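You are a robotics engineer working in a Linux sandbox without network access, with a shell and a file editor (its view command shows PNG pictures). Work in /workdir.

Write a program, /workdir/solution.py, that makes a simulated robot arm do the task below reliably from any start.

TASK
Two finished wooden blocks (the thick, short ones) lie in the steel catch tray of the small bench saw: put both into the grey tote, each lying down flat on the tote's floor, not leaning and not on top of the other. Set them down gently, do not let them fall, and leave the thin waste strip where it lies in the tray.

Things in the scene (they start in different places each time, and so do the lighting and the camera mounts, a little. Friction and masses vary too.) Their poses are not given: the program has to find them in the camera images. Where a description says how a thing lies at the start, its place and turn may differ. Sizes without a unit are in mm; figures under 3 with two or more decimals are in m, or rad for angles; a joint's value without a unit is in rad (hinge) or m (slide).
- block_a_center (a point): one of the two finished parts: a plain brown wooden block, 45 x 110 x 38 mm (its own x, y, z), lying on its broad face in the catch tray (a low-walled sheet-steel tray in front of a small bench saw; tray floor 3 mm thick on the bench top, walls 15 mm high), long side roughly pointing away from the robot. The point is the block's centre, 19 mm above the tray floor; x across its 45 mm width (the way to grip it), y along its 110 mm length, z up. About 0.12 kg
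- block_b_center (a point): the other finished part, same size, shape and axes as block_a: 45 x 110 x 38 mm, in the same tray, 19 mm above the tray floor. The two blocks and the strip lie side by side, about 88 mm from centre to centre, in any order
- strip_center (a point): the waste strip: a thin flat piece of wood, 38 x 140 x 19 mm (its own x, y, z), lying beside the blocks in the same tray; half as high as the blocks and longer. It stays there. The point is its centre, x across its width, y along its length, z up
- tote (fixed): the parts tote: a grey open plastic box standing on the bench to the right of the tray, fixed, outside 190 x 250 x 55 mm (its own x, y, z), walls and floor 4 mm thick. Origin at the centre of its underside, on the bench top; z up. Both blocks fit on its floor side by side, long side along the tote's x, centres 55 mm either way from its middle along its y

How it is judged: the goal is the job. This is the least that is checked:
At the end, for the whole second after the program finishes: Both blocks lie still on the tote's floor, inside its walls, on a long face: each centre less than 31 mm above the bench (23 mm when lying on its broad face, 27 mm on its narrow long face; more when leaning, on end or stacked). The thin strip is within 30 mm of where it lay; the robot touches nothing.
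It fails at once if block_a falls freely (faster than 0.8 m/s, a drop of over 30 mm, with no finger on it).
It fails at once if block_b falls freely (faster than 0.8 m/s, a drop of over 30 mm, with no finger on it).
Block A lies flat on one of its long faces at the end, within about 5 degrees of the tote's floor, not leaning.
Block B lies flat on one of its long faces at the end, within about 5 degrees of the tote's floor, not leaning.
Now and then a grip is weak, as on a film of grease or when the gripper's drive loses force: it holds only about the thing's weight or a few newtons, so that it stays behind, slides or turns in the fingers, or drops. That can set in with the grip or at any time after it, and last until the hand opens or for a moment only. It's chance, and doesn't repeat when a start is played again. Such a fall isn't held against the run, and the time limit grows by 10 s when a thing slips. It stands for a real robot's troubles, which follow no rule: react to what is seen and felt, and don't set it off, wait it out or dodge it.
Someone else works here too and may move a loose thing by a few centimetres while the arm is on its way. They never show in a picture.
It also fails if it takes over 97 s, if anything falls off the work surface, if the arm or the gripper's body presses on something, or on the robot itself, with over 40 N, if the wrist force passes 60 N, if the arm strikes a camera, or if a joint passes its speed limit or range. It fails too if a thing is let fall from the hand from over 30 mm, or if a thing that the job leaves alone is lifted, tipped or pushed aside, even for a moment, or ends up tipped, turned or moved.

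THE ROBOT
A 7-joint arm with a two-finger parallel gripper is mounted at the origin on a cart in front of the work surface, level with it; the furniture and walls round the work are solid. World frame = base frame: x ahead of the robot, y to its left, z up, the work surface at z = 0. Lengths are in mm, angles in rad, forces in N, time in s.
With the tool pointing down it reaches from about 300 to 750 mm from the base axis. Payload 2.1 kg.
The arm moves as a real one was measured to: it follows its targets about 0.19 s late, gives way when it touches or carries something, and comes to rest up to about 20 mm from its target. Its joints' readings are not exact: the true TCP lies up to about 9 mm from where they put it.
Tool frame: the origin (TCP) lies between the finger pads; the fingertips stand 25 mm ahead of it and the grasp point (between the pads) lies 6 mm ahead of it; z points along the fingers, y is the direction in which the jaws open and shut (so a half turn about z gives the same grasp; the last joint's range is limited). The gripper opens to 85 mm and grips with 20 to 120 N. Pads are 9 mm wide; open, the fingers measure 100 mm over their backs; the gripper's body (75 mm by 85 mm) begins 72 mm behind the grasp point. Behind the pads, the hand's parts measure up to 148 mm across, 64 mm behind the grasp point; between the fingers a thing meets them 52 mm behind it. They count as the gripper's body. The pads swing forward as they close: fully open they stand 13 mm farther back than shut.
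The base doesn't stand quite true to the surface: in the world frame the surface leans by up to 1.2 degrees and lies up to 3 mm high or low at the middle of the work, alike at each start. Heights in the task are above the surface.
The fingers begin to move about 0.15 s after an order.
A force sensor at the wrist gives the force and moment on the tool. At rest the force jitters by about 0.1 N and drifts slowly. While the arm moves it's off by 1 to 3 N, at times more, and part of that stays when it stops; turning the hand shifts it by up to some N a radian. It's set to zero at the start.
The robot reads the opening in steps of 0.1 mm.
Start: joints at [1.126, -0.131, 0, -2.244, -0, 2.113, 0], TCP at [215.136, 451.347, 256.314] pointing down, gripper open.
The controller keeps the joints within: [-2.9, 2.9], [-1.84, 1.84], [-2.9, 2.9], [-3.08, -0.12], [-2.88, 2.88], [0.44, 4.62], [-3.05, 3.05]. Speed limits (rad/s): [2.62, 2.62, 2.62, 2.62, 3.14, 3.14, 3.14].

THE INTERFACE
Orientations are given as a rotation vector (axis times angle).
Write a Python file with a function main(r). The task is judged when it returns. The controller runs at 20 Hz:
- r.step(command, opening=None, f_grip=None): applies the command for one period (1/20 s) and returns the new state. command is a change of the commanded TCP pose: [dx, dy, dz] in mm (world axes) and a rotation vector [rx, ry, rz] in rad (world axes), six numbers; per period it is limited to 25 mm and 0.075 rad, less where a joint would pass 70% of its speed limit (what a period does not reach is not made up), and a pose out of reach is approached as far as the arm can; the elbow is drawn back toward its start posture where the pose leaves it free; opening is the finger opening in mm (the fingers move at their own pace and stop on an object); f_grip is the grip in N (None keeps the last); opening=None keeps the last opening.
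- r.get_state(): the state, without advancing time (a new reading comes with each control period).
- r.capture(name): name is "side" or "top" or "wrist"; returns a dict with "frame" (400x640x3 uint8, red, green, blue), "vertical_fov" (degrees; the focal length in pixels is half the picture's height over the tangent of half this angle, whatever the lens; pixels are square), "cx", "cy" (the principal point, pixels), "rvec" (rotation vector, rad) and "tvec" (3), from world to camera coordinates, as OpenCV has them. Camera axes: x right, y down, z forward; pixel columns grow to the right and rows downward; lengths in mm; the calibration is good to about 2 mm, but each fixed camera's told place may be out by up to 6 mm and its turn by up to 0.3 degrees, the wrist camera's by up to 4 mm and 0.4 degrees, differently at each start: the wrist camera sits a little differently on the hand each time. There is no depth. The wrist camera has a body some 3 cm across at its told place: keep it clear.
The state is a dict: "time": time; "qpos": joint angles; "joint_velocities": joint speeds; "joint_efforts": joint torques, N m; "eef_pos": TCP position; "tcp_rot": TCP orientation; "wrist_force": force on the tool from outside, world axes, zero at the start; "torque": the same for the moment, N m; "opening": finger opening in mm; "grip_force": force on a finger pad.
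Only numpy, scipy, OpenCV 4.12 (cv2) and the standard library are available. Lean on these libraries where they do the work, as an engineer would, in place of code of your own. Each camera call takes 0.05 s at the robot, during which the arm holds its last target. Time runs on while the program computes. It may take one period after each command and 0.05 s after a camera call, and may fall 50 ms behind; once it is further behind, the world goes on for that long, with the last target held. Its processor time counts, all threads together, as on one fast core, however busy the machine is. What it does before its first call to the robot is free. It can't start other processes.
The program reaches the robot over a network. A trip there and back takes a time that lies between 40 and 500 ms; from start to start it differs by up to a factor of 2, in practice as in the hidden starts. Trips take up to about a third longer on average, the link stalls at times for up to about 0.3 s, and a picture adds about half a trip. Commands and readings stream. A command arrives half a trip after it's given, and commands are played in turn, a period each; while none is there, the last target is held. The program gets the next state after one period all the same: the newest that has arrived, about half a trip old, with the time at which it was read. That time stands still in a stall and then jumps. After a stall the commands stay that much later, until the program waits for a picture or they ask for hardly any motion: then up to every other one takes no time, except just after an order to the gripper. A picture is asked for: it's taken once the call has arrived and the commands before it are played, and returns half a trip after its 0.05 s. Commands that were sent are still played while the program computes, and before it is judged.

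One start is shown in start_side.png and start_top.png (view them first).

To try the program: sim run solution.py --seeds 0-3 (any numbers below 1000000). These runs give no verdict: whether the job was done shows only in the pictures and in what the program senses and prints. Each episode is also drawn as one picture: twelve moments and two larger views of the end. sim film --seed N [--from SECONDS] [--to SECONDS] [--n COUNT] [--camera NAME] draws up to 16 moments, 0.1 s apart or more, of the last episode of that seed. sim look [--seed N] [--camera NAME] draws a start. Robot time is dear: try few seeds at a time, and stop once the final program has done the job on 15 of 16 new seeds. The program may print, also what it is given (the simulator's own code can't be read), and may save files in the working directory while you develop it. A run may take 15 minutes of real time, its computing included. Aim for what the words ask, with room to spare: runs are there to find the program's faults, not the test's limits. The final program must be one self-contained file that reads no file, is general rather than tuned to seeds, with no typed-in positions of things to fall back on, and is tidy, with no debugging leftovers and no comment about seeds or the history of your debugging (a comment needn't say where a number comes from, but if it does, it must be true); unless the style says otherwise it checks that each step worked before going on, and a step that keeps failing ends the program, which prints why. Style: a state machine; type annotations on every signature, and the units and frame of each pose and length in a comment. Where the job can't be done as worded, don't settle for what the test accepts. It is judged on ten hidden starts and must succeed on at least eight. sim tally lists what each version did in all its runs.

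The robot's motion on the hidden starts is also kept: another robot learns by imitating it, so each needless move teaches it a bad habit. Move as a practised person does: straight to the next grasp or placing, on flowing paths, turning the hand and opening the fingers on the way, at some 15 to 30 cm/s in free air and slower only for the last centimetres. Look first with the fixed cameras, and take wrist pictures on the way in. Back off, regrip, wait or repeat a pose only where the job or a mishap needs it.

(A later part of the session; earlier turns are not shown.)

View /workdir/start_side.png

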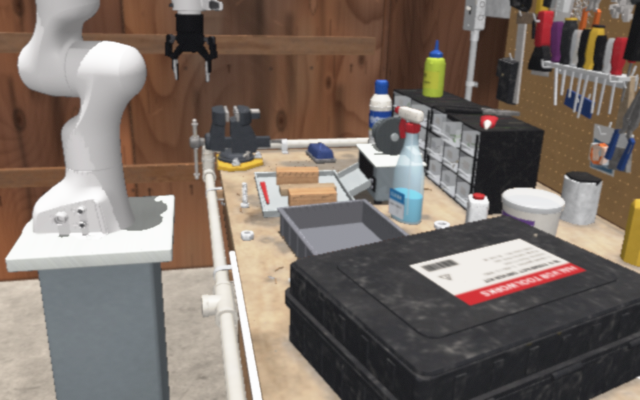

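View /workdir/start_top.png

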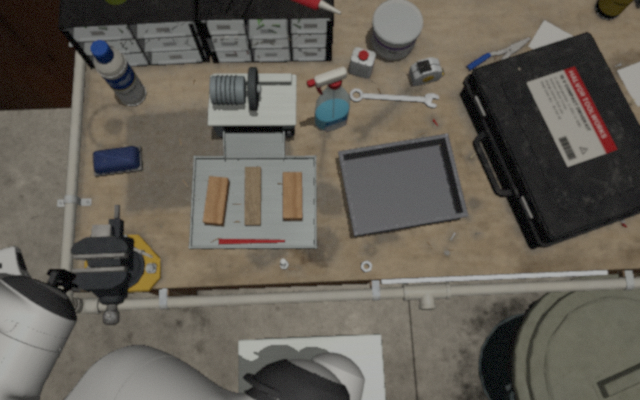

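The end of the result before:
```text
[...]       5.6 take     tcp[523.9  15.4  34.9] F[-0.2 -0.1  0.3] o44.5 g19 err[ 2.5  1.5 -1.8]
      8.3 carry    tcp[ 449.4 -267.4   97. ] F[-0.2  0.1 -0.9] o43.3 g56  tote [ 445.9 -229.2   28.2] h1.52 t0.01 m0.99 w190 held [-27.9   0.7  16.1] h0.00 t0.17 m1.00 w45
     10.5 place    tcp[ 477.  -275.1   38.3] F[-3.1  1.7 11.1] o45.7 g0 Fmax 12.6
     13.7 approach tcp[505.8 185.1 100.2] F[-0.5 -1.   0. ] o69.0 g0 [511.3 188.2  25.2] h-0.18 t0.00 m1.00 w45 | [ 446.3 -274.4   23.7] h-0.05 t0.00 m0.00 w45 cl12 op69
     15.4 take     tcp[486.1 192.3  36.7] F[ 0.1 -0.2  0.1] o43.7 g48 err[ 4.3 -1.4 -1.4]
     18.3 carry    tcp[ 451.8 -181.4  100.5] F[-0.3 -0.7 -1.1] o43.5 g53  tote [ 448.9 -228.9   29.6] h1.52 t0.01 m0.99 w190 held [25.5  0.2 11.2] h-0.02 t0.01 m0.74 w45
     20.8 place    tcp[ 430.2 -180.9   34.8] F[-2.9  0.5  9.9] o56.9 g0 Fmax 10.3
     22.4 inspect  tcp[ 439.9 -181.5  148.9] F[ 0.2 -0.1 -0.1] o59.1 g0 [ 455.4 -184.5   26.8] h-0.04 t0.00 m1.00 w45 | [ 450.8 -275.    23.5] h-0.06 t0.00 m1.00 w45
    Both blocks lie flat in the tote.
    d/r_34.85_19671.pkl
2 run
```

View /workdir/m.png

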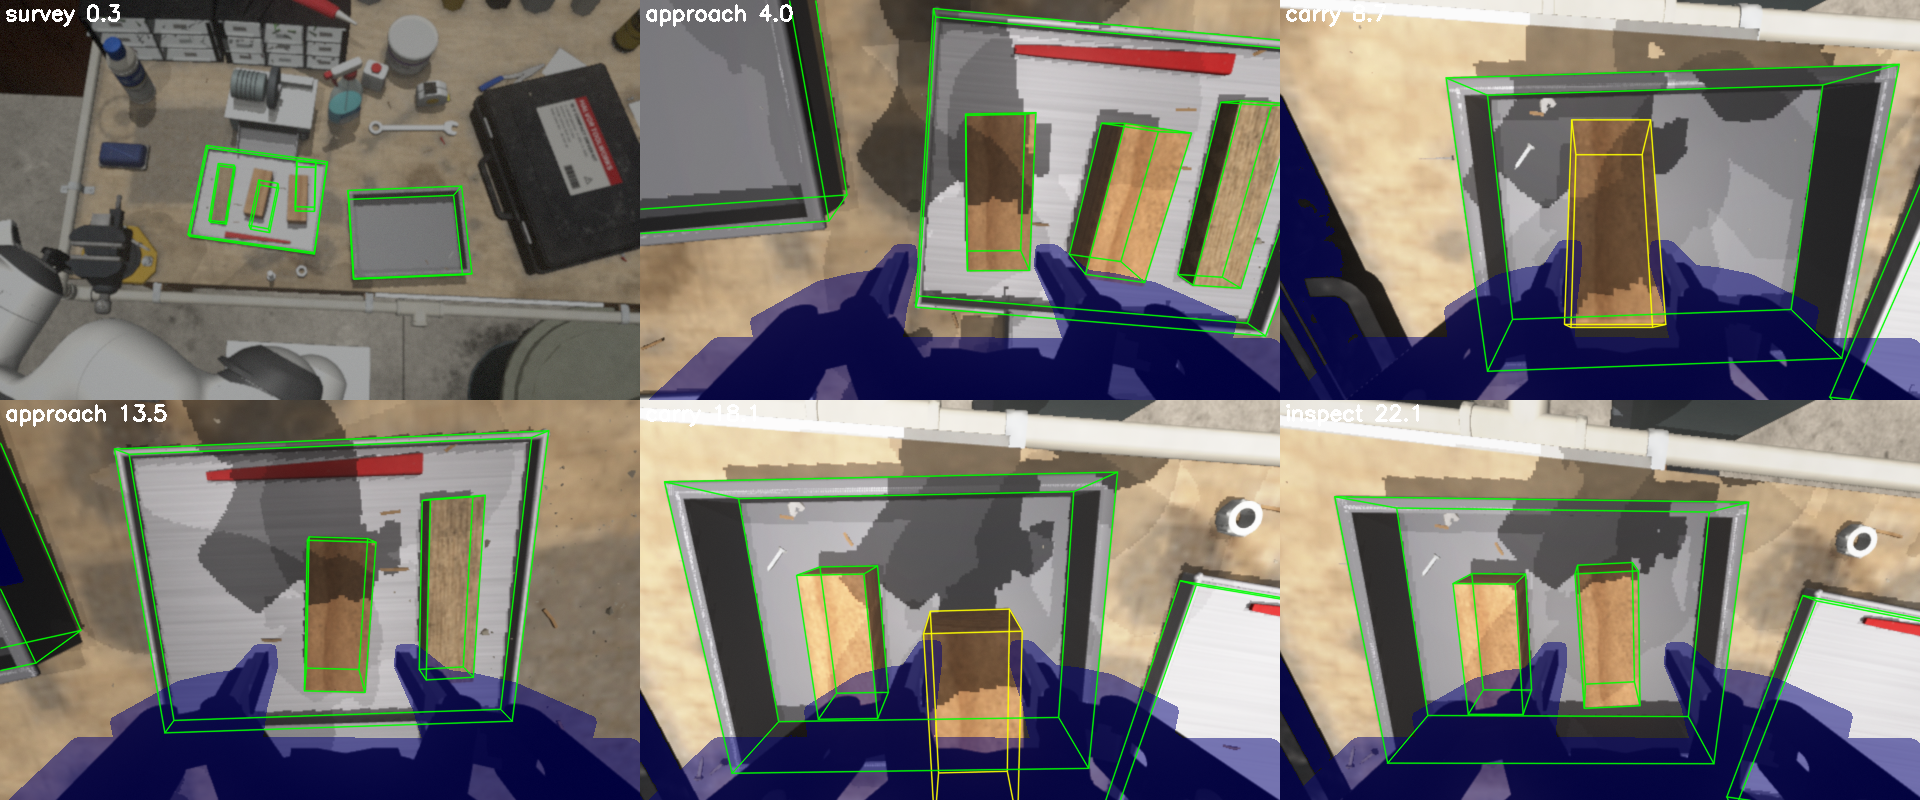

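```bash
cd /workdir; cat > drop.py <<'E'
_d={'n':None,'done':False,'c':0,'last':''}
def hook(s,c,o):
    j=s.job
    if s.name=='carry' and _d['last']!='carry': _d['c']+=1
    _d['last']=s.name
    rng=np.random.default_rng(int(abs(s.caps[0][1]['tvec'][0])*1000));which=rng.integers(1,3);u=rng.uniform(-.1,1)
    if s.name=='carry' and not _d['done'] and _d['c']==which:
        if 'y' not in _d:
            _d['y']=j.blocks[0].centre[1]*(1-u)+u*(j.tote.centre[1]+50);print('drop at y',_d['y'],u)
        if j.arm.target.pos[1]<_d['y'] and j.arm.target.pos[2]>60: _d['n']=4;_d['done']=True
    if _d['n']:
        _d['n']-=1;return c,55.
    return c,o
E
python3 mk.py drop.py; sim run dbg.py --seeds 50-57 | grep -v drawn | cut -c1-200
```

```bash
cd /workdir; cat solution.py | sed -n '1,90p;440,800p'
```

```text
seed 50: ran (24.93 s, 0.57 s of it while the program computed)
  peaks (forces smoothed over 0.04 s; joint_speed as a share of its limit): {'wrist_N': 9.52, 'joint_speed': 0.26}
  printed:
      0.4 survey   tcp[214.8 450.7 253.9] F[0.1 0.1 0.1] o85.4 g0 [412.6 100.1  22. ] h-0.21 t0.00 m1.00 w45 | [430.8 187.4  22. ] h-0.06 t0.00 m1.00 w45 tote [ 436.7 -258.2   27.5] h-1.55 t0.00 m1.00
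      3.4 approach tcp[408.3  96.8  96.5] F[ 0.4  0.3 -0.3] o69.0 g0 [427.2 105.4  21.8] h-0.19 t0.00 m1.00 w45 | [445.  195.7  18. ] h-0.05 t0.00 m1.00 w45 cl12 op69
      5.2 take     tcp[426.3 106.7  35.5] F[ 0.4  0.2 -0. ] o43.5 g52 err[-0.9  1.4  0.7]
    drop at y -182.54421102101642 0.9352660086616392
      8.3 carry    tcp[ 447.8 -291.3   99.3] F[ 0.7  0.2 -0.6] o0.0 g0  tote [ 450.8 -252.5   27.5] h-1.55 t0.00 m1.00 w190 held [ 1.1  0.  13.7] h-0.00 t0.00 m0.00 w45
    8.3 s, CARRY: the block slipped out of the fingers
     10.2 search   tcp[462.5 -49.8 227.3] F[0.1 0.2 0. ] o85.0 g0 [440.7 191.8  19.1] h-0.04 t0.00 m1.00 w45 | [ 454.2 -227.1   25.4] h-0.26 t0.00 m1.00 w45
     12.3 approach tcp[442.4 187.5  96.2] F[-0.1  0.4 -1.2] o69.0 g0 [445.1 193.   22.3] h-0.05 t0.00 m1.00 w45 | [ 457.6 -222.4   25.4] h-0.26 t0.00 m1.00 w45 cl12 op69
     14.0 take     tcp[447.3 192.2  36. ] F[0.2 0.3 0.3] o43.5 g51 err[ 2.2 -0.8  0.7]
     17.4 carry    tcp[ 456.1 -299.   105.6] F[ 0.3 -0.4 -0.5] o43.5 g51  tote [ 448.7 -259.    27.8] h-1.54 t0.01 m0.93 w190 held [-2.4 -0.9 10.3] h0.01 t0.00 m0.89 w45
     19.7 place    tcp[ 456.2 -304.1   34.7] F[-0.8  0.4  4.7] o50.7 g0 Fmax 8.9
     21.1 inspect  tcp[ 466.2 -307.6  148.5] F[0.2 0.2 0.4] o59.1 g0 [ 457.6 -222.4   25.4] h-0.26 t0.00 m1.00 w45 | [ 450.  -305.    23.3] h0.03 t0.00 m0.00 w45
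    21.1 s, INSPECT: a block was not seen in the tote
     22.4 search   tcp[ 468.3 -267.1  224.6] F[0.5 0.6 1.1] o85.0 g0 [ 449.1 -230.1   25.4] h-0.26 t0.00 m1.00 w45 | [ 441.5 -312.8   23.3] h0.03 t0.00 m0.00 w45
    22.4 s, SEARCH: a block was not found
     23.3 search   tcp[ 465.4 -264.4  225.6] F[ 0.3  0.3 -0.1] o85.0 g0 [ 448.6 -228.1   23.3] h-0.25 t0.00 m0.53 w45 | [ 442.5 -312.5   23.3] h0.03 t0.00 m0.00 w45
    Both blocks lie flat in the tote.
    d/r_2.25_19800.pkl
seed 51: ran (20.97 s, 0.46 s of it while the program computed)
  peaks (forces smoothed over 0.04 s; joint_speed as a share of its limit): {'wrist_N': 9.51, 'joint_speed': 0.24}
  printed:
      0.4 survey   tcp[214.8 450.6 253.9] F[-0.  -0.   0.1] o85.4 g0 [452.2  74.2  22. ] h0.00 t0.00 m1.00 w45 | [460.3 164.6  22. ] h-0.04 t0.00 m1.00 w45 tote [ 461.2 -272.8   27.5] h-1.51 t0.00 m0.
      3.6 approach tcp[447.8  71.5  96.5] F[-0.2 -0.4 -0.5] o69.0 g0 [460.3  68.7  19.9] h0.01 t0.00 m1.00 w45 | [466.7 160.9  17. ] h-0.03 t0.00 m0.93 w45 cl12 op69
      5.3 take     tcp[459.6  70.2  33.2] F[ 0.1 -0.1  0.5] o43.6 g51 err[-0.7  1.5  0.4]
      8.2 carry    tcp[ 464.7 -318.3  100.4] F[ 0.1 -0.7 -1.8] o43.6 g51  tote [ 466.3 -285.1   24. ] h-1.48 t0.00 m0.99 w190 held [ 0.4  1.6 11.8] h-0.01 t0.00 m1.00 w45
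     10.2 place    tcp[ 474.  -328.5   34. ] F[-2.   0.6  9.3] o46.1 g0 Fmax 9.7
     13.5 approach tcp[467.  157.6  99.5] F[-0.   0.5 -0.3] o69.0 g0 [468.1 158.6  20.4] h-0.04 t0.00 m1.00 w45 | [ 472.1 -331.6   19.5] h0.09 t0.00 m0.00 w45 cl12 op69
     15.1 take     tcp[471.2 157.6  33.4] F[-0.1 -0.2  0.2] o44.5 g18 err[ 3.1 -0.9  0. ]
    drop at y -154.26436572350673 0.7932146181801047
     18.1 carry    tcp[ 464.6 -237.6  100.1] F[ 0.1  0.7 -0.4] o0.0 g0  tote [ 468.1 -285.8   24. ] h-1.48 t0.00 m0.99 w190 held [-3.1 -0.  13. ] h-0.00 t0.00 m0.00 w45
    18.1 s, CARRY: the block slipped out of the fingers
     19.5 search   tcp[ 478.7 -286.8  226.7] F[-0.1 -0.4  0.6] o75.9 g0 [ 456.4 -245.2   22.1] h-0.24 t0.00 m1.00 w45 | [ 475.1 -334.4   21.2] h0.08 t0.00 m1.00 w45
    Both blocks lie flat in the tote.
    d/r_13.78_19776.pkl
seed 52: ran (30.32 s, 0.37 s of it while the program computed)
  peaks (forces smoothed over 0.04 s; joint_speed as a share of its limit): {'wrist_N': 8.81, 'joint_speed': 0.24}
  printed:
      0.5 survey   tcp[214.8 450.7 254. ] F[-0.  -0.   0.1] o85.4 g0 [478.9  93.2  22. ] h-0.31 t0.00 m1.00 w45 | [513. 270.  22.] h-0.22 t0.00 m1.00 w45 tote [ 567.9 -183.8   27.5] h1.43 t0.00 m1.00 
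      3.8 approach tcp[475.8  90.2 100.7] F[ 0.9  0.3 -1.1] o69.0 g0 [487.7  95.5  21.1] h-0.31 t0.00 m1.00 w45 | [518.9 275.3  21.4] h-0.20 t0.00 m1.00 w45 cl12 op69
      5.6 take     tcp[485.7  96.8  34.7] F[0.1 0.3 0.6] o43.6 g52 err[-2.   1.3  0.6]
      8.4 carry    tcp[ 561.6 -222.3   97.2] F[-0.1  0.1 -2.4] o43.6 g52  tote [ 573.2 -185.6   27.1] h1.44 t0.02 m1.00 w190 held [ 1.4  0.9 12.4] h-0.01 t0.00 m1.00 w45
     10.8 place    tcp[ 569.6 -226.7   36. ] F[-2.3  0.6  7.9] o47.2 g0 Fmax 8.6
     14.1 approach tcp[519.  274.3 100.2] F[ 0.1  0.6 -0.8] o69.0 g0 [522.6 272.9  22.8] h-0.21 t0.00 m1.00 w45 | [ 570.9 -232.    22.6] h-0.13 t0.00 m0.00 w45 cl11 op69
     15.7 take     tcp[526.9 272.1  36. ] F[0.3 0.5 0.4] o43.6 g52 err[ 4.3 -0.9  0.2]
    drop at y 145.88495714504498 0.310418018109585
     17.8 carry    tcp[570.1  28.8 120.2] F[ 1.2  0.2 -0.3] o24.1 g0  tote [ 576.7 -186.4   27.1] h1.44 t0.02 m1.00 w190 held [-4.5  0.  13.2] h-0.00 t0.00 m0.00 w45
    17.8 s, CARRY: the block slipped out of the fingers
     19.2 search   tcp[582.8 -98.2 227.2] F[-0.7 -0.2  1.4] o60.9 g0 [509.8  99.1  16.7] h-0.13 t0.00 m1.00 w45 | [ 575.3 -230.6   24.7] h-0.14 t0.00 m1.00 w45
     21.0 approach tcp[514.  102.9  98.3] F[-0.2  0.1 -0.6] o69.0 g0 [514.5 101.8  21.8] h-0.14 t0.00 m1.00 w45 | [ 572.3 -231.    24.7] h-0.14 t0.00 m1.00 w45 cl12 op69
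     22.7 take     tcp[514.6  99.6  33.3] F[0.3 0.1 0.2] o44.5 g18 err[ 0.1 -2.2 -1.5]
     25.3 carry    tcp[ 576.2 -145.4   95.8] F[-0.  -0.1 -1.4] o43.6 g52  tote [ 575.6 -185.4   28.6] h1.44 t0.02 m1.00 w190 held [-2.5  0.7 10.9] h0.00 t0.00 m1.00 w45
     27.5 place    tcp[ 586.1 -137.5   34.5] F[-0.2 -0.3  1.3] o50.8 g0 Fmax 6.8
     28.9 inspect  tcp[ 597.8 -137.   148.3] F[0.1 0.1 1.1] o59.1 g0 [ 573.5 -229.4   25. ] h-0.13 t0.01 m1.00 w45 | [ 583.6 -139.9   26.7] h-0.14 t0.00 m1.00 w45
    Both blocks lie flat in the tote.
    d/r_12.98_19799.pkl
seed 53: ran (22.72 s, 0.17 s of it while the program computed)
  peaks (forces smoothed over 0.04 s; joint_speed as a share of its limit): {'wrist_N': 11.62, 'joint_speed': 0.25}
  printed:
      0.5 survey   tcp[214.8 450.7 254. ] F[ 0.1 -0.  -0. ] o85.4 g0 [495.4 100.3  22. ] h0.29 t0.00 m1.00 w45 | [458.9 272.5  22. ] h0.21 t0.00 m1.00 w45 tote [ 397.3 -256.6   27.5] h-1.51 t0.00 m1.0
      3.7 approach tcp[491.6  96.8  96.3] F[ 0.6 -0.1 -0.8] o69.0 g0 [504.1 101.1  21.4] h0.31 t0.00 m1.00 w45 | [463.7 278.6  17.4] h0.21 t0.00 m1.00 w45 cl12 op69
      5.4 take     tcp[502.3 102.7  33.9] F[ 0.3 -0.   0. ] o44.5 g21 err[-1.8  1.6 -0.5]
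      8.5 carry    tcp[ 399.8 -293.4   98.6] F[ 0.8 -0.1 -1.8] o43.6 g52  tote [ 400.4 -261.9   25.2] h-1.50 t0.01 m0.97 w190 held [ 0.2  1.  11.6] h-0.01 t0.01 m1.00 w45
     11.0 place    tcp[ 407.4 -307.6   33. ] F[-1.8 -0.1  6.9] o50.7 g0 Fmax 11.4
     14.7 approach tcp[464.5 271.5  99. ] F[ 0.1 -0.3 -0.7] o69.0 g0 [468.  275.1  22.1] h0.20 t0.00 m1.00 w45 | [ 407.7 -307.2   20.7] h0.07 t0.00 m0.00 w45 cl11 op69
     16.4 take     tcp[471.3 274.9  35.2] F[ 0.2 -0.2  0.3] o43.7 g49 err[ 3.3 -0.2  0.1]
    drop at y -197.43549765835343 0.9715181691827953
     19.8 carry    tcp[ 401.6 -209.9  100.2] F[ 0.3  0.  -0.4] o10.3 g0  tote [ 404.3 -261.3   25.2] h-1.50 t0.01 m0.97 w190 held [-3.2 -0.  13.1] h-0.00 t0.00 m0.00 w45
    19.8 s, CARRY: the block slipped out of the fingers
     21.3 search   tcp[ 414.4 -261.   226.7] F[0.3 0.1 0.8] o78.5 g0 [ 407.7 -312.3   21.6] h0.06 t0.00 m1.00 w45 | [ 391.9 -196.7   20.9] h0.35 t0.00 m1.00 w45
    Both blocks lie flat in the tote.
    d/r_-46.46_19783.pkl
seed 54: ran (41.62 s, 0.74 s of it while the program computed)
  peaks (forces smoothed over 0.04 s; joint_speed as a share of its limit): {'wrist_N': 18.53, 'joint_speed': 0.25}
  printed:
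      0.3 survey   tcp[214.8 450.6 253.9] F[ 0.  -0.   0.1] o85.4 g0 [436.5  27.8  22. ] h0.04 t0.00 m0.88 w45 | [429.1 204.5  22. ] h0.16 t0.00 m1.00 w45 tote [ 441.  -269.4   27.5] h1.46 t0.00 m1.00
      3.6 approach tcp[432.3  26.1  99.5] F[ 0.4  0.3 -0.8] o69.0 g0 [439.   27.5  18.7] h0.06 t0.00 m1.00 w45 | [425.8 207.1  17.3] h0.15 t0.00 m1.00 w45 cl12 op69
      5.4 take     tcp[438.9  29.1  32.2] F[ 0.1  0.3 -0.3] o43.6 g51 err[-0.   1.6  0.6]
      8.2 carry    tcp[ 429.4 -309.3   97.9] F[-0.3  0.2 -2. ] o44.3 g28  tote [ 436.3 -274.3   24. ] h1.48 t0.01 m0.96 w190 held [ 0.9  2.5 10.8] h-0.01 t0.01 m1.00 w45
     10.3 place    tcp[ 438.4 -317.7   30.4] F[-1.1  0.7  6.2] o49.0 g0 Fmax 6.9
     13.6 approach tcp[426.8 201.8 103.1] F[-0.5  0.5 -0.6] o69.0 g0 [429.5 205.2  19.9] h0.14 t0.00 m1.00 w45 | [ 435.8 -319.6   19.5] h-0.10 t0.00 m0.00 w45 cl10 op69
     15.2 take     tcp[432.7 204.9  33. ] F[-0.6  0.5 -0.2] o43.7 g49 err[ 3.3 -0.3  0.1]
    drop at y -60.269196746670886 0.6187492755380531
     17.7 carry    tcp[ 446.4 -161.6  127.2] F[-0.3  0.5  0.5] o27.9 g0  tote [ 440.2 -273.8   24. ] h1.48 t0.01 m0.96 w190 held [-3.2 -0.  13.1] h-0.00 t0.00 m0.00 w45
    17.7 s, CARRY: the block slipped out of the fingers
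     19.1 search   tcp[ 452.7 -237.4  227.7] F[-0.8  0.3  0.2] o73.4 g0 [ 447.1 -109.3   12.5] h0.05 t0.44 m0.55 w45 | [ 438.6 -324.2   22.2] h-0.11 t0.00 m1.00 w45
     20.7 approach tcp[ 450.7 -105.7   97.9] F[-0.1  0.7 -1.3] o69.0 g0 [ 449.3 -120.7   17. ] h-0.06 t0.00 m0.92 w45 | [ 443.5 -322.9   22.8] h-0.11 t0.00 m1.00 w45 cl-3 op69
    20.7 s, APPROACH: no room for the fingers
     24.1 slide    tcp[ 455.3 -116.4   66.8] F[-2.  -2.5  9.8] o0.0 g5 
     25.3 approach tcp[461.  -91.6  96.8] F[-0.4  0.2 -0.4] o64.7 g0 [460.4 -95.6  18.4] h-0.06 t0.00 m0.95 w45 | [ 443.4 -322.3   24.1] h-0.11 t0.00 m1.00 w45 cl6 op69
     28.4 take     tcp[454.8 -91.9  38.3] F[-0.5  0.7  0.4] o55.5 g0 err[-6.  -2.3  6.9]
    28.4 s, GRASP: the fingers missed the block or met something
     31.7 slide    tcp[453.2 -93.9  66.7] F[-4.3  1.2 12.2] o-0.0 g6 
     33.0 approach tcp[460.1 -80.6  96.4] F[-0.3  0.4 -0.3] o63.4 g0 [472.1 -85.2  18.8] h-0.03 t0.00 m0.89 w45 | [ 444.  -318.8   27.7] h-0.12 t0.00 m0.98 w38 cl9 op69
     34.7 take     tcp[468.  -84.1  39.6] F[-0.5  0.5  2.6] o43.3 g51 err[-4.2  1.1  7.8]
     36.8 carry    tcp[ 434.  -228.1  107. ] F[-0.2  0.9 -1.8] o43.3 g52  tote [ 438.6 -274.5   25.9] h1.48 t0.01 m0.99 w190 held [ 5.   2.8 20.3] h-0.04 t0.01 m1.00 w45
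     38.9 place    tcp[ 443.3 -226.3   41.8] F[-2.7  1.3  7.4] o50.4 g0 Fmax 20.9
     40.2 inspect  tcp[ 452.6 -226.8  147.9] F[-0.6  0.6  0.7] o59.1 g0 [ 438.8 -316.9   38.5] h-0.11 t0.01 m0.99 w38 | [ 447.  -231.    23.8] h-0.05 t0.00 m1.00 w45
    Both blocks lie flat in the tote.
    d/r_9.77_19938.pkl
seed 55: ran (38.88 s, 0.34 s of it while the program computed)
  peaks (forces smoothed over 0.04 s; joint_speed as a share of its limit): {'wrist_N': 11.09, 'joint_speed': 0.26}
  printed:
      0.4 survey   tcp[214.8 450.7 253.9] F[ 0.  -0.   0.1] o85.4 g0 [492.3 204.1  22. ] h0.00 t0.00 m1.00 w45 | [505.8 292.2  22. ] h-0.08 t0.00 m0.94 w45 tote [ 442.5 -174.1   27.5] h-1.44 t0.00 m1.
      3.5 approach tcp[488.1 198.8  95.2] F[-0.5 -0.1  0.2] o69.0 g0 [504.4 202.6  26.8] h-0.01 t0.00 m1.00 w45 | [516.8 295.6  21.4] h-0.08 t0.00 m1.00 w45 cl12 op69
      5.2 take     tcp[504.2 204.6  40.3] F[-0.2 -0.2  0.3] o43.4 g52 err[-0.2  2.   0.6]
    drop at y 74.77515323606568 0.3900655954299609
      7.4 carry    tcp[486.5 -47.5 120.4] F[ 0.2 -0.2 -0.8] o20.3 g0  tote [ 452.7 -175.1   27.5] h-1.44 t0.00 m1.00 w190 held [ 0.2  0.  13.5] h-0.00 t0.00 m0.00 w45
    7.4 s, CARRY: the block slipped out of the fingers
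     10.1 search   tcp[504.6 130.  227.5] F[-0.4 -0.2  0.1] o85.0 g0 [486.2 -20.   28. ] h0.15 t0.00 m1.00 w38 | [516.4 291.9  21.2] h-0.08 t0.00 m1.00 w45
     11.8 approach tcp[485.7 -16.2 100. ] F[ 0.2 -0.6 -0.7] o69.0 g0 [482.6 -17.5  27.3] h0.16 t0.00 m1.00 w38 | [511.7 294.6  21.2] h-0.08 t0.00 m1.00 w45 cl-1 op48
    11.8 s, APPROACH: no room for the fingers
     15.8 slide    tcp[488.1 -11.8  74.6] F[-1.6 -1.9  9.7] o0.0 g5 
     17.2 approach tcp[488.2  17.2  98.7] F[-0.3 -0.1  0. ] o60.9 g0 [488.1  11.2  27.7] h0.19 t0.00 m0.92 w38 | [512.  295.2  21.2] h-0.08 t0.00 m1.00 w45 cl9 op62
     19.0 take     tcp[478.6   7.5  42.3] F[-0.  -0.1  0.1] o36.4 g51 err[-10.1  -0.8   0.6]
     21.5 carry    tcp[ 454.6 -229.4   99.3] F[-0.2 -0.  -1.4] o36.4 g51  tote [ 452.8 -182.4   30.9] h-1.41 t0.02 m0.98 w190 held [11.6  1.6 14.8] h-0.01 t0.02 m0.86 w38
     24.3 place    tcp[ 454.5 -228.5   44.5] F[-2.2  0.5  9.9] o42.4 g0 Fmax 10.3
     27.9 approach tcp[513.4 291.6  97.9] F[-0.2 -0.2 -0.2] o69.0 g0 [517.7 290.3  27.3] h-0.10 t0.00 m1.00 w45 | [ 466.  -228.5   26.4] h0.16 t0.00 m0.00 w38 cl12 op69
     29.6 take     tcp[520.4 289.7  40. ] F[-0.3 -0.3 -0.2] o43.4 g53 err[ 2.8 -0.6 -0.3]
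     33.0 carry    tcp[ 454.8 -135.3   97.6] F[-0.  -0.2 -1.4] o43.4 g52  tote [ 455.8 -181.8   32.2] h-1.42 t0.02 m1.00 w190 held [-4.3  1.4 11.2] h0.00 t0.01 m1.00 w45
     35.8 place    tcp[ 454.1 -133.7   37.4] F[ 0.  -0.4  1.1] o51.8 g0 Fmax 18.3
     37.4 inspect  tcp[ 462.7 -132.8  148.6] F[-0.4 -0.3 -0.1] o59.1 g0 [ 450.7 -137.9   27.3] h0.14 t0.00 m1.00 w45 | [ 469.  -230.5   27.6] h0.17 t0.01 m0.94 w38
    Both blocks lie flat in the tote.
    d/r_39.29_19904.pkl
seed 56: ran (49.49 s, 0.82 s of it while the program computed)
  peaks (forces smoothed over 0.04 s; joint_speed as a share of its limit): {'wrist_N': 21.2, 'joint_speed': 0.23}
  printed:
      0.3 survey   tcp[214.8 450.7 253.9] F[ 0. -0. -0.] o85.4 g0 [465.5 132.2  22. ] h0.13 t0.00 m1.00 w45 | [451.1 220.7  22. ] h0.22 t0.00 m1.00 w45 tote [ 499.3 -264.    27.5] h1.53 t0.00 m1.00 w1
      3.3 approach tcp[462.  128.8  96.7] F[-0.2 -0.3 -0.9] o69.0 g0 [467.2 136.8  21.9] h0.14 t0.00 m1.00 w45 | [451.  227.7  18.1] h0.25 t0.00 m1.00 w45 cl12 op69
      5.0 take     tcp[466.  137.8  33.9] F[-0.3 -0.2  0. ] o43.7 g48 err[-1.2  1.  -0.9]
    drop at y -79.65003721286517 0.6255982262989261
      7.3 carry    tcp[ 487.7 -179.4  127.4] F[-0.6 -0.2  0.2] o29.1 g0  tote [ 500.  -259.2   27.5] h1.53 t0.00 m1.00 w190 held [ 1.   0.  12.1] h-0.00 t0.00 m0.00 w45
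    7.3 s, CARRY: the block slipped out of the fingers
      9.7 search   tcp[481.   29.5 226.4] F[-0.3 -0.7  0.1] o85.0 g0 [ 485.8 -113.2   21.7] h-0.07 t0.00 m1.00 w45 | [449.9 224.5  17. ] h0.25 t0.00 m1.00 w45
     11.3 approach tcp[ 484.2 -110.4   96.4] F[-0.4  0.2 -1.1] o69.0 g0 [ 483.9 -111.7   16.6] h-0.05 t0.08 m0.86 w45 | [449.9 224.5  17. ] h0.25 t0.00 m1.00 w45 cl1 op72
    11.3 s, APPROACH: no room for the fingers
     14.4 slide    tcp[ 487.2 -109.8   67.2] F[-3.8  1.5 11.9] o-0.0 g6 
     15.7 approach tcp[ 489.5 -101.5   78.4] F[  3.2  14.5 -14.2] o58.3 g7 [ 485.2 -111.3   23.6] h-0.02 t0.00 m0.79 w38 | [449.9 224.5  17. ] h0.25 t0.00 m1.00 w45 cl-4 op62
    15.7 s, APPROACH: no room for the fingers
     20.2 slide    tcp[485.6 -99.7  81. ] F[0.2 0.3 0.2] o0.0 g0 
     21.6 approach tcp[491.3 -85.9 112.7] F[-0.1 -0.4  0.1] o68.9 g0 [ 485.2 -110.    33.9] h-0.02 t0.01 m0.82 w38 | [449.9 224.5  17. ] h0.25 t0.00 m1.00 w45 cl-2 op63
    21.6 s, APPROACH: no room for the fingers
     26.9 slide    tcp[ 479.4 -104.3   67.2] F[-1.2 -1.9  4.6] o0.0 g3 
     28.2 approach tcp[484.9 -82.6 115.8] F[ 0.1 -0.1  0.2] o53.4 g0 [493.1 -85.9  20.7] h-0.03 t0.00 m0.83 w45 | [446.5 227.2  17. ] h0.25 t0.00 m1.00 w45 cl5 op55
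     31.0 take     tcp[483.2 -86.6  56.2] F[-0.3 -0.2 -0.1] o42.1 g52 err[-9.9 -0.7  8.5]
     33.4 carry    tcp[ 483.1 -306.4  121.8] F[ 0.1  0.5 -2.2] o42.1 g52  tote [ 497.1 -264.    27.4] h1.54 t0.01 m1.00 w190 held [12.1 -1.  35.9] h-0.01 t0.03 m1.00 w45
     35.9 place    tcp[ 489.4 -310.2   59.9] F[-2.   0.6  5. ] o49.2 g0 Fmax 6.1
     39.3 approach tcp[447.5 223.1 105.7] F[-0.3 -0.3 -0.6] o69.0 g0 [453.4 225.2  22. ] h0.24 t0.00 m1.00 w45 | [ 502.5 -309.    22.9] h-0.03 t0.00 m0.00 w45 cl12 op69
     40.9 take     tcp[456.6 224.8  40.9] F[ 0.2 -0.5  0.1] o43.6 g44 err[ 3.3 -0.4  6. ]
     44.2 carry    tcp[ 503.7 -213.8  105.7] F[-0.9 -0.3 -1.8] o43.3 g53  tote [ 499.8 -263.6   28.8] h1.54 t0.01 m0.93 w190 held [-4.3 -0.9 17.7] h0.00 t0.01 m1.00 w45
     46.6 place    tcp[ 508.3 -217.2   41.6] F[-1.5 -0.3  3.2] o45.7 g0 Fmax 5.3
     48.1 inspect  tcp[ 519.  -218.7  151.3] F[-0.6 -0.3 -0.2] o59.1 g0 [ 503.3 -218.    26.5] h-0.04 t0.00 m1.00 w45 | [ 502.4 -311.1   25.3] h-0.03 t0.01 m1.00 w45
    Both blocks lie flat in the tote.
    d/r_24.39_19973.pkl
seed 57: ran (36.39 s, 0.37 s of it while the program computed)
  peaks (forces smoothed over 0.04 s; joint_speed as a share of its limit): {'wrist_N': 13.74, 'joint_speed': 0.28}
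  printed:
      0.4 survey   tcp[214.8 450.7 254. ] F[ 0.  -0.   0.1] o85.4 g0 [441.2 127.9  22. ] h-0.16 t0.00 m1.00 w45 | [446.7 212.9  22. ] h-0.20 t0.00 m1.00 w45 tote [ 523.3 -214.7   27.5] h-1.51 t0.00 m1
      3.4 approach tcp[437.3 124.3  96.1] F[0.2 0.2 0.4] o69.0 g0 [443.  127.1  26.3] h-0.15 t0.00 m1.00 w45 | [447.3 215.4  21.8] h-0.18 t0.00 m1.00 w45 cl12 op69
      5.0 take     tcp[442.7 128.5  39. ] F[0.1 0.4 0. ] o43.4 g52 err[-0.3  1.5 -0.4]
    drop at y -10.703286087163974 0.47175917064874906
      7.2 carry    tcp[ 498.2 -130.2  127.6] F[-0.   0.1  0.9] o20.3 g0  tote [ 524.6 -215.    27.5] h-1.51 t0.00 m1.00 w190 held [ 0.5  0.  12.6] h-0.00 t0.00 m0.00 w45
    7.2 s, CARRY: the block slipped out of the fingers
      9.6 search   tcp[484.8  48.8 226.5] F[-0.3  0.7  0.1] o85.0 g0 [487.9 -68.4  28.9] h0.23 t0.00 m0.97 w38 | [446.4 210.2  21.1] h-0.18 t0.00 m1.00 w45
     11.2 approach tcp[487.1 -66.2 100. ] F[-0.  -0.2 -0.8] o69.0 g0 [485.7 -66.1  27.5] h0.23 t0.00 m1.00 w38 | [446.4 210.2  21.1] h-0.18 t0.00 m1.00 w45 cl-2 op48
    11.2 s, APPROACH: no room for the fingers
     15.2 slide    tcp[500.5 -55.2  75.1] F[-3.5 -7.5 10.5] o0.0 g5 
     16.5 approach tcp[520.7 -22.7  97.9] F[-0.   0.1  0.1] o58.4 g0 [532.  -54.6  27. ] h0.48 t0.01 m0.97 w38 | [446.4 210.2  21.1] h-0.18 t0.00 m1.00 w45 cl5 op48
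     18.9 take     tcp[530.7 -48.7  56.7] F[0.5 0.1 0.2] o35.7 g52 err[-11.9   0.4   1.8]
     21.4 carry    tcp[ 514.6 -267.   111.5] F[ 0.1  0.1 -1.8] o35.7 g51  tote [ 522.2 -221.9   31.8] h-1.49 t0.01 m1.00 w190 held [-1.2  0.9 28.4] h-0.02 t0.02 m1.00 w38
     23.4 place    tcp[ 529.8 -265.6   60.1] F[-2.8  0.8  8.4] o38.2 g3 Fmax 8.4
     26.6 approach tcp[447.8 207.5 100.9] F[ 0.1 -0.3 -0.1] o69.0 g0 [448.3 212.1  26.7] h-0.19 t0.00 m1.00 w45 | [ 527.5 -262.5   27.3] h0.08 t0.00 m0.00 w38 cl12 op69
     28.1 take     tcp[451.8 211.2  39.4] F[0.3 0.5 0.1] o43.6 g45 err[ 3.4 -0.8 -0.3]
     31.2 carry    tcp[ 518.8 -169.5   98.1] F[ 0.2  0.4 -1.5] o43.3 g52  tote [ 524.7 -221.1   33.7] h-1.49 t0.02 m1.00 w190 held [-4.9  0.8 11.8] h0.00 t0.01 m1.00 w45
     33.5 place    tcp[ 528.6 -172.7   40. ] F[0.1 0.  0.2] o50.5 g0 Fmax 7.7
     35.0 inspect  tcp[ 539.9 -173.1  148.9] F[-0.1  0.6 -0.1] o59.1 g0 [ 523.8 -175.9   28.9] h0.07 t0.00 m1.00 w45 | [ 530.4 -268.8   31.5] h0.09 t0.01 m1.00 w38
    Both blocks lie flat in the tote.
    d/r_-12.30_19923.pkl
8 run
```

```text
"""Move the two finished blocks from the saw's catch tray into the tote.

The top camera finds the things; a wrist picture on the way in to each grasp and
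each placing refines them. Lengths are in mm, angles in rad, forces in N, times
in s. Poses are in the world (robot base) frame unless a comment names another.
"""
from __future__ import annotations

import itertools
from collections import Counter, deque
from copy import copy
from dataclasses import dataclass, replace
from enum import Enum, auto
from functools import cache
from typing import Any, Callable, Sequence

import cv2
import numpy as np
from scipy import fft
from scipy.optimize import linear_sum_assignment
from scipy.spatial.transform import Rotation

Array = np.ndarray

# Sizes along each thing's own x, y, z (mm).
BLOCK = np.array([45.0, 110.0, 38.0])
STRIP = np.array([38.0, 140.0, 19.0])
TOTE = np.array([190.0, 250.0, 55.0])
TRAY = np.array([222.0, 294.0, 18.0])  # as measured in pictures
TOTE_LIP = 6.0    # mm by which its rim stands out
TOTE_WALL = 4.0   # mm, walls and floor
TRAY_FLOOR = 3.0  # mm, floor and walls

# Plan view in which things are searched for: the arm's reach ahead of its base.
PLAN_ORIGIN = np.array([240.0, -540.0])  # mm, world x and y of the first cell
PLAN_CELLS = (108, 216)                  # along world x and y
PLAN_STEP = 5.0                          # mm per cell
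UNSEEN = 0.3                             # value of a hidden cell, between no (0) and yes (1)
HEADINGS = np.linspace(-np.pi / 2, np.pi / 2, 24, endpoint=False)  # rad

# By camera, the range of the bench's log(red / green) above that of grey things.
BENCH_REDNESS = {"top": (0.115, 0.15), "wrist": (0.15, 0.19)}

# How far a fit may stray from its guess: mm along, then rad about, the box's own axes.
RESTING = np.array([30.0, 30.0, 4.0, 0.01, 0.01, 0.3])
RESTING_FAR = np.array([30.0, 30.0, 0.1, 0.001, 0.001, 0.3])  # too far off to judge height
IN_HAND = np.array([3.0, 15.0, 6.0, 0.3, 0.01, 0.02])
TUMBLED = np.array([30.0, 30.0, 20.0, 0.3, 0.3, 0.3])
GOOD_MATCH = 0.75  # share of an outline that a picture must confirm
FAIR_MATCH = 0.5

PERIOD = 0.05         # s per command
FREE_SPEED = 300.0    # mm/s, peak in free air
NEAR_SPEED = 120.0    # mm/s, peak on the way down to a grasp or a placing
TOUCH_SPEED = 30.0    # mm/s, when feeling for a surface
ACCELERATION = 1000.0  # mm/s^2, peak
TURN_SPEED = 1.1      # rad/s, peak
TIME_LIMIT = 92.0     # s
MAX_FAILURES = 5      # of any one step

TRAVEL_Z = 125.0    # mm, TCP height at which a held block clears the tote's rim
LOOK_Z = 100.0      # mm, TCP height of the wrist pictures on the way in
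INSPECT_Z = 150.0   # mm, TCP height from which the wrist camera sees all of the tote
OVERVIEW_Z = 230.0  # mm, TCP height from which the wrist camera sees tray and tote
FULL_OPENING = 85.0  # mm
GRIP_FORCE = 50.0   # N
TOUCH_FORCE = 2.5   # N, rise that means a held block has landed
BUMP_FORCE = 10.0   # N, rise that means the hand has met something
MIN_CLEARANCE = 3.5  # mm that the open fingers need all round
TOUCH_RANGE = 11.0  # mm either side of an expected surface in which to feel for it
SLIDE_PRESS = 16.0  # mm by which the target lies below a block's top while it is drawn along
SLIDE_LAG = 8.0     # mm by which the arm trails its target then
MAX_HAND_TILT = 0.4  # rad, to level a block that has turned between the pads
GRASP_GAP = 24.0  # mm by which the open fingers are wider than a block
RELEASE_GAP = 14.0  # mm by which the fingers open to let go
SLOT_OFFSETS = (46.0, 55.0, 64.0, 72.0)  # mm from the tote's middle along its y, best first

# The wrist camera's pose in the tool frame (mm, rad), as its pictures report it.
CAMERA_PLACE = np.array([-72.9, 10.0, -145.9])
CAMERA_TURN = Rotation.from_rotvec([-0.2066, 0.2049, -1.5613])

UP = np.array([0.0, 0.0, 1.0])
CORNERS = np.array(list(itertools.product((-0.5, 0.5), repeat=3)))  # of a unit cube


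# ------------------------------------------------------------------ geometry

def about_z(angle: float) -> Rotation:
    """Rotation by angle (rad) about the vertical."""
    return Rotation.from_rotvec(angle * UP)
    pose: Pose
    opening: float    # mm
    clearance: float  # mm from the open fingers to the nearest thing


def plan_grasp(block: Box, obstacles: Sequence[Box]) -> Grasp:
    """A grasp from above, deep and central unless the fingers need room."""
    rot = hand_down(block.heading)
    along, across = rot.apply([1.0, 0.0, 0.0]), rot.apply([0.0, 1.0, 0.0])
    width = np.ptp(block.corners() @ across)  # mm
    options = np.array(list(itertools.product(
        (0.0, -3.0, 3.0, -6.0, 6.0),  # mm off centre, across the block
        (0.0, -12.0, 12.0),           # mm off centre, along it
        (9.0, 2.0, -5.0))))           # mm by which the shut-on fingertips are below its centre
    places = block.centre + options @ np.array([across, along, -UP]) + fingertip(width) * UP
    scored = []
    for opening in np.minimum(width + np.array([GRASP_GAP, 17.0, 10.0]), FULL_OPENING):
        closing_tips = [finger_points(gap)[:, 0] for gap in np.linspace(width, opening, 3)]
        fingers = rot.apply(np.vstack([part.reshape(-1, 3) for part in (finger_points(opening), *closing_tips)]))
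        clearance = np.min([(opening - width) / 2 - np.abs(options[:, 0])]
                           + [box.distance(places[:, None] + fingers).min(axis=1) for box in obstacles], axis=0)
        score = np.minimum(clearance, 10.0) - np.abs(options[:, :2]) @ [0.1, 0.2] + 0.2 * options[:, 2]
        i = score.argmax()
        scored.append((score[i], Grasp(Pose(places[i], rot), float(opening), float(clearance[i]))))
    return max(scored, key=lambda entry: entry[0])[1]


def plan_slide(block: Box, fixed: Sequence[Box], loose: Sequence[Box]) -> Array | None:
    """The level shift (mm) that best frees a block for the fingers and keeps it off loose things."""
    grid = np.array(list(itertools.product((-0.5, 0.5), np.linspace(-0.5, 0.5, 9), (-0.4, 0.0))))
    sides = block.centre + block.rot.apply(grid * block.size)  # mm, points on its long sides
    margins = [(box, 0.0) for box in fixed] + [(box, 10.0) for box in loose]  # mm to keep
    best_score, best = -np.inf, None
    for length, angle in itertools.product((15.0, 28.0, 45.0), np.arange(8) * np.pi / 4):
        shift = about_z(block.heading + angle).apply([length, 0.0, 0.0])
        swept = sides + np.linspace(0.2, 1.0, 9)[:, None, None] * shift
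        if all(box.distance(swept).min() > min(margin, box.distance(sides).min() - 1) for box, margin in margins):
            score = min(plan_grasp(block.shifted(shift), [*fixed, *loose]).clearance, 9.0) - 0.03 * length
            if score > best_score:
                best_score, best = score, shift
    return best


def plan_slot(tote: Box, others: Sequence[Box]) -> tuple[Box, float]:
    """A place for a block on the tote's floor, the far one if free, and the room (mm) the fingers have there."""
    heading = wrap_half_turn(tote.heading + np.pi / 2)
    leftward = about_z(heading).apply([0.0, 1.0, 0.0])
    z = tote.centre[2] - TOTE[2] / 2 + TOTE_WALL + BLOCK[2] / 2
    fingers = finger_points(BLOCK[0] + RELEASE_GAP).reshape(-1, 3)
    obstacles = [*walls(tote, TOTE_WALL), *others]
    slots = []
    for offset, side in itertools.product(SLOT_OFFSETS, (-1, 1)):
        slot = lying(at_height(tote.centre + side * offset * leftward, z), heading, BLOCK)
        points = np.vstack([Pose(slot.centre + 13.0 * UP, hand_down(heading)).world(fingers), slot.corners()])
        slots.append((slot, min(float(box.distance(points).min()) for box in obstacles)))
    return max(slots, key=lambda entry: min(entry[1], 14.0))


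def in_tote(block: Box, tote: Box) -> bool:
    """Whether a block lies flat on the tote's floor, inside its walls."""
    local = tote.local(block.corners())  # mm, tote frame
    inside = np.all(np.abs(local[:, :2]) < TOTE[:2] / 2 + 3)
    return bool(inside and block.tilt < 0.09 and local[:, 2].min() < -TOTE[2] / 2 + TOTE_WALL + 13)


# -------------------------------------------------------------------- motion

@dataclass(frozen=True)
class Leg:
    """One straight part of a path."""
    pos: Array                   # mm, world: where the TCP ends
    rot: Rotation | None = None  # tool orientation at the end; None keeps it
    speed: float = FREE_SPEED    # mm/s, peak
    overlap: float = 0.0         # share of it that runs while the leg before is ending


class Arm:
    """Streams smooth paths to the robot and keeps its newest readings."""

    def __init__(self, robot: Any) -> None:
        self.robot = robot
        self.state: dict[str, Any] = robot.get_state()
        self.target = self.pose  # where the commands sent so far should bring the tool
        self.opening_order = FULL_OPENING  # mm
        self.recent = deque([self.state], maxlen=12)  # readings, oldest first

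    @property
    def pose(self) -> Pose:
        """The measured tool pose."""
        return Pose(np.array(self.state["eef_pos"]), Rotation.from_rotvec(self.state["tcp_rot"]))

    @property
    def force(self) -> Array:
        """The force on the tool (N, world), without single-reading spikes."""
        return np.median([state["wrist_force"] for state in list(self.recent)[-3:]], axis=0)

    @property
    def opening(self) -> float:
        """The measured finger opening (mm)."""
        return float(self.state["opening"])

    @property
    def stalled(self) -> bool:
        """Whether the tool has all but stopped moving up or down."""
        now, z = self.state["time"], self.state["eef_pos"][2]
        speeds = [abs(z - old["eef_pos"][2]) / (now - old["time"])  # mm/s
                  for old in self.recent if now - old["time"] > 0.12]
        return bool(speeds) and speeds[-1] < 10.0

    def step(self, shift: Array = np.zeros(3), turn: Array = np.zeros(3)) -> None:
        """Move the target by a shift (mm) and a rotation vector (rad) for one period."""
        self.state = self.robot.step([*shift, *turn], opening=self.opening_order, f_grip=GRIP_FORCE)
        if self.state["time"] > self.recent[-1]["time"]:
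            self.recent.append(self.state)
        self.target = Pose(self.target.pos + shift, Rotation.from_rotvec(turn) * self.target.rot)

    def follow(self, legs: Sequence[Leg], stop: Callable[[], bool] = lambda: False,
               opening: float | None = None) -> bool:
        """Run the legs blended into one path; False if stop cut it short.

        An opening (mm) is ordered half way along.
        """
        pos, rot, begin, end = self.target.pos, self.target.rot, 0.0, 0.0
        parts = []
        for leg in legs:
            end_rot = rot if leg.rot is None else leg.rot
            shift, turn = leg.pos - pos, (end_rot * rot.inv()).as_rotvec()
            length = np.linalg.norm(shift)
            duration = max(1.5 * length / leg.speed, np.sqrt(6 * length / ACCELERATION),
                           1.5 * np.linalg.norm(turn) / TURN_SPEED, PERIOD)
            begin = max(begin, end - leg.overlap * duration)
            end = max(end, begin + duration)
            parts.append((begin, duration, np.concatenate([shift, turn])))
            pos, rot = leg.pos, end_rot
        times = np.arange(np.ceil(end / PERIOD) + 1) * PERIOD
        commands = np.zeros((len(times) - 1, 6))
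        for begin, duration, change in parts:
            phase = np.clip((times - begin) / duration, 0, 1)
            commands += np.outer(np.diff(phase ** 2 * (3 - 2 * phase)), change)
        for i, command in enumerate(commands):
            if opening is not None and i >= len(commands) // 2:
                self.opening_order = opening
            self.step(command[:3], command[3:])
            if stop():
                return False
        return True

    def wait_for(self, done: Callable[[], bool], timeout: float, velocity: Array = np.zeros(3)) -> bool:
        """Hold still, or creep at a velocity (mm/s), until done; False if the timeout (s) comes first."""
        for _ in range(round(timeout / PERIOD)):
            if done():
                return True
            self.step(velocity * PERIOD)
        return done()

    def look(self, camera: str) -> Picture:
        """Take a picture."""
        picture = Picture(self.robot.capture(camera), camera)
        self.state = self.robot.get_state()
        self.recent.extend([self.state] * 2)
        return picture.without_hand(self.opening) if camera == "wrist" else picture

    def take_up_error(self) -> None:
        """Count further paths from where the arm came to rest, which cancels its standing error.

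        The last few millimetres of height are still settling after a descent and are left out.
        """
        pose = self.pose
        self.target = Pose(pose.pos + UP * np.clip(self.target.pos[2] - pose.pos[2], -5.0, 5.0), pose.rot)


# ------------------------------------------------------------- state machine

class State(Enum):
    SURVEY = auto()    # find everything with the top camera
    APPROACH = auto()  # go above the next block and look at it
    GRASP = auto()     # go down and grip it
    SLIDE = auto()     # draw it clear if the fingers have no room beside it
    CARRY = auto()     # bring it above its place in the tote and look again
    PLACE = auto()     # set it down and let go
    INSPECT = auto()   # rise and see that both blocks lie in the tote
    SEARCH = auto()    # find the blocks again after a mishap
    DONE = auto()


class StepFailed(Exception):
    """A step did not work; the job carries on from another state."""

    def __init__(self, reason: str, resume: State) -> None:
        super().__init__(reason)
        self.resume = resume


class Job:
    """What is known of the scene, and one method for each state."""

    tote: Box
    tray: Box
    strip: Box
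    blocks: list[Box]  # the one being worked on comes first
    grasp: Grasp
    held: Box          # the gripped block, in the tool frame

    def __init__(self, arm: Arm) -> None:
        self.arm = arm
        self.failures: Counter[State] = Counter()
        self.tumbled = False  # whether a block may have left its broad face

    def run(self) -> None:
        """Step through the states until the job is done or a step keeps failing."""
        steps = {State.SURVEY: self.survey, State.APPROACH: self.approach, State.GRASP: self.take,
                 State.SLIDE: self.slide, State.CARRY: self.carry, State.PLACE: self.place,
                 State.INSPECT: self.inspect, State.SEARCH: self.search}
        state = State.SURVEY
        while state is not State.DONE:
            if self.arm.state["time"] > TIME_LIMIT:
                print(f"Stopped before {state.name}: out of time.")
                return
            try:
                state = steps[state]()
            except StepFailed as failure:
                print(f"{self.arm.state['time']:.1f} s, {state.name}: {failure}")
                self.failures[state] += 1
                if self.failures[state] >= MAX_FAILURES:
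                    print(f"Stopped: {state.name} keeps failing.")
                    return
                state = failure.resume
        print("Both blocks lie flat in the tote.")

    # --- what is known

    def update_blocks(self, seen: Sequence[Box]) -> set[int]:
        """Pair the known blocks with the seen ones and update them; returns the indices of those seen.

        A poor view of the block that is not being worked on only confirms that it is still there.
        """
        if not seen:
            return set()
        rows, columns = linear_sum_assignment(
            [[np.linalg.norm(old.centre - new.centre) for new in seen] for old in self.blocks])
        for row, column in zip(rows, columns):
            if row == 0 or seen[column].match > 0.85 or self.blocks[row].distance(seen[column].centre) > 10:
                self.blocks[row] = seen[column]
        return set(rows)

    def update_fixtures(self, picture: Picture) -> None:
        """Refine the tray and the tote from a wrist picture, where it shows enough of them.

        Neither can move, so what the tray seems to move is the cameras' disagreement and applies to everything.
        """
        tray = fit(picture, self.tray, picture.grey, RESTING, -1, 32.0)
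        if tray.match > GOOD_MATCH:
            shift = (tray.centre - self.tray.centre) * (1 - UP)
            self.tray, self.tote, self.strip = tray, self.tote.shifted(shift), self.strip.shifted(shift)
            self.blocks = [block.shifted(shift) for block in self.blocks]
        self.update_tote(picture)

    def update_tote(self, picture: Picture) -> None:
        """Refine the tote from a wrist picture, if it shows enough of it."""
        tote = fit(picture, self.tote, picture.grey, RESTING, -1, 30.0)
        if tote.match > GOOD_MATCH:
            self.tote = tote

    def choose_block(self) -> bool:
        """Put the block to be moved next first; False if both lie in the tote."""
        self.blocks.sort(key=lambda block: (in_tote(block, self.tote), -round(block.centre[2] / 40),
                                            np.linalg.norm(block.centre - self.tote.centre)))
        if in_tote(self.blocks[0], self.tote):
            return False
        if in_tote(self.blocks[1], self.tote) and plan_slot(self.tote, self.blocks[1:])[1] < 3:
            self.blocks.reverse()  # it lies in the way and must be moved aside first
        return True

    def obstacles(self) -> tuple[list[Box], list[Box]]:
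        """The fixed and the loose things to keep clear of when working on the first block."""
        return walls(self.tote, TOTE_WALL) + walls(self.tray, TRAY_FLOOR), [self.blocks[1], self.strip]

    def block_lost(self) -> bool:
        """Whether the fingers have shut further than a block allows."""
        return self.arm.opening < BLOCK.min() - 8

    def dropped(self) -> StepFailed:
        """Note where the held block was lost, and say how to go on."""
        self.tumbled = True
        lost = self.held.carried_by(self.arm.pose)
        if np.linalg.norm((lost.centre - self.blocks[0].centre)[:2]) < 30:
            return StepFailed("the block stayed behind", State.APPROACH)
        self.blocks[0] = lost
        return StepFailed("the block slipped out of the fingers", State.SEARCH)

    def rise(self, z: float) -> Leg:
        """The leg straight up to at least height z (mm)."""
        return Leg(at_height(self.arm.target.pos, max(z, self.arm.target.pos[2])))

    # --- states

    def survey(self) -> State:
        """Find the tote, the tray, the strip and both blocks from above."""
        picture = self.arm.look("top")
        tote, blocks = find_tote(picture), find_blocks(picture, RESTING_FAR, self.tumbled)
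        strip = find_strip(picture, RESTING_FAR, blocks, 150.0) if blocks else None
        tray = find_tray(picture, [*blocks, strip]) if strip else None
        if tote is None or tray is None or len(blocks) < 2:
            raise StepFailed("the tote, the tray, the strip or a block was not found", State.SURVEY)
        self.tote, self.tray, self.strip, self.blocks = tote, tray, strip, blocks
        return State.APPROACH if self.choose_block() else State.DONE

    def approach(self) -> State:
        """Arc over to the block, and plan the grasp from a wrist picture."""
        arm, block = self.arm, self.blocks[0]
        look_z = LOOK_Z + max(0.0, block.centre[2] - 25.0)
        up = self.rise(TRAVEL_Z if np.linalg.norm((block.centre - arm.target.pos)[:2]) > 50 else look_z)
        arm.follow([up, Leg(at_height(block.centre, up.pos[2]), hand_down(block.heading), overlap=0.22),
                    Leg(at_height(block.centre, look_z), overlap=0.8)], opening=BLOCK[0] + GRASP_GAP)
        picture = arm.look("wrist")
        arm.take_up_error()
        self.update_fixtures(picture)
        if 0 not in self.update_blocks(find_blocks(picture, RESTING, self.tumbled)):
            raise StepFailed("the block is not where it was seen", State.SEARCH)
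        self.strip = find_strip(picture, RESTING, [self.strip], 55.0) or self.strip
        if self.blocks[0].match < GOOD_MATCH and np.linalg.norm((self.blocks[0].centre - block.centre)[:2]) > 15:
            raise StepFailed("the block has moved and is partly hidden", State.APPROACH)
        fixed, loose = self.obstacles()
        self.grasp = plan_grasp(self.blocks[0], fixed + loose)
        if self.grasp.clearance < MIN_CLEARANCE:
            raise StepFailed("no room for the fingers", State.SLIDE)
        return State.GRASP

    def take(self) -> State:
        """Go down round the block and grip it."""
        arm, goal = self.arm, self.grasp.pose
        free_force = arm.force

        def bumped() -> bool:
            return bool(np.linalg.norm(arm.force - free_force) > BUMP_FORCE)

        def gripped() -> bool:
            return bool(arm.state["grip_force"] > GRIP_FORCE / 4 and arm.opening < BLOCK[0] + 3)

        def down() -> bool:
            return bool(arm.pose.pos[2] < goal.pos[2] + 10)

        # In a tight spot go slowly, and see the fingers arrive before closing them.
        tight = self.grasp.clearance < 9.0
        arm.opening_order = self.grasp.opening
        arm.follow([Leg(at_height(goal.pos, arm.target.pos[2]), goal.rot),
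                    Leg(goal.pos, speed=NEAR_SPEED / (2 if tight else 1), overlap=0.15 if tight else 0.4)], bumped)
        arm.wait_for(lambda: bumped() or down(), 1.2 if tight else 0.1)
        if not bumped() and (down() or not tight):
            arm.opening_order = 0.0
            arm.wait_for(lambda: bumped() or self.block_lost() or gripped(), 1.6)
        if bumped() or self.block_lost() or not down():
            self.let_go(self.grasp.opening)
            raise StepFailed("the fingers missed the block or met something", State.SLIDE if tight else State.APPROACH)
        if not gripped():
            self.let_go(self.grasp.opening)
            raise StepFailed("the grip is weak or askew", State.APPROACH)

        # The pads have centred the block and squared it up, all but its pitch.
        before = self.blocks[0].relative_to(arm.pose)
        axis = before.rot.apply([0.0, 1.0, 0.0])
```

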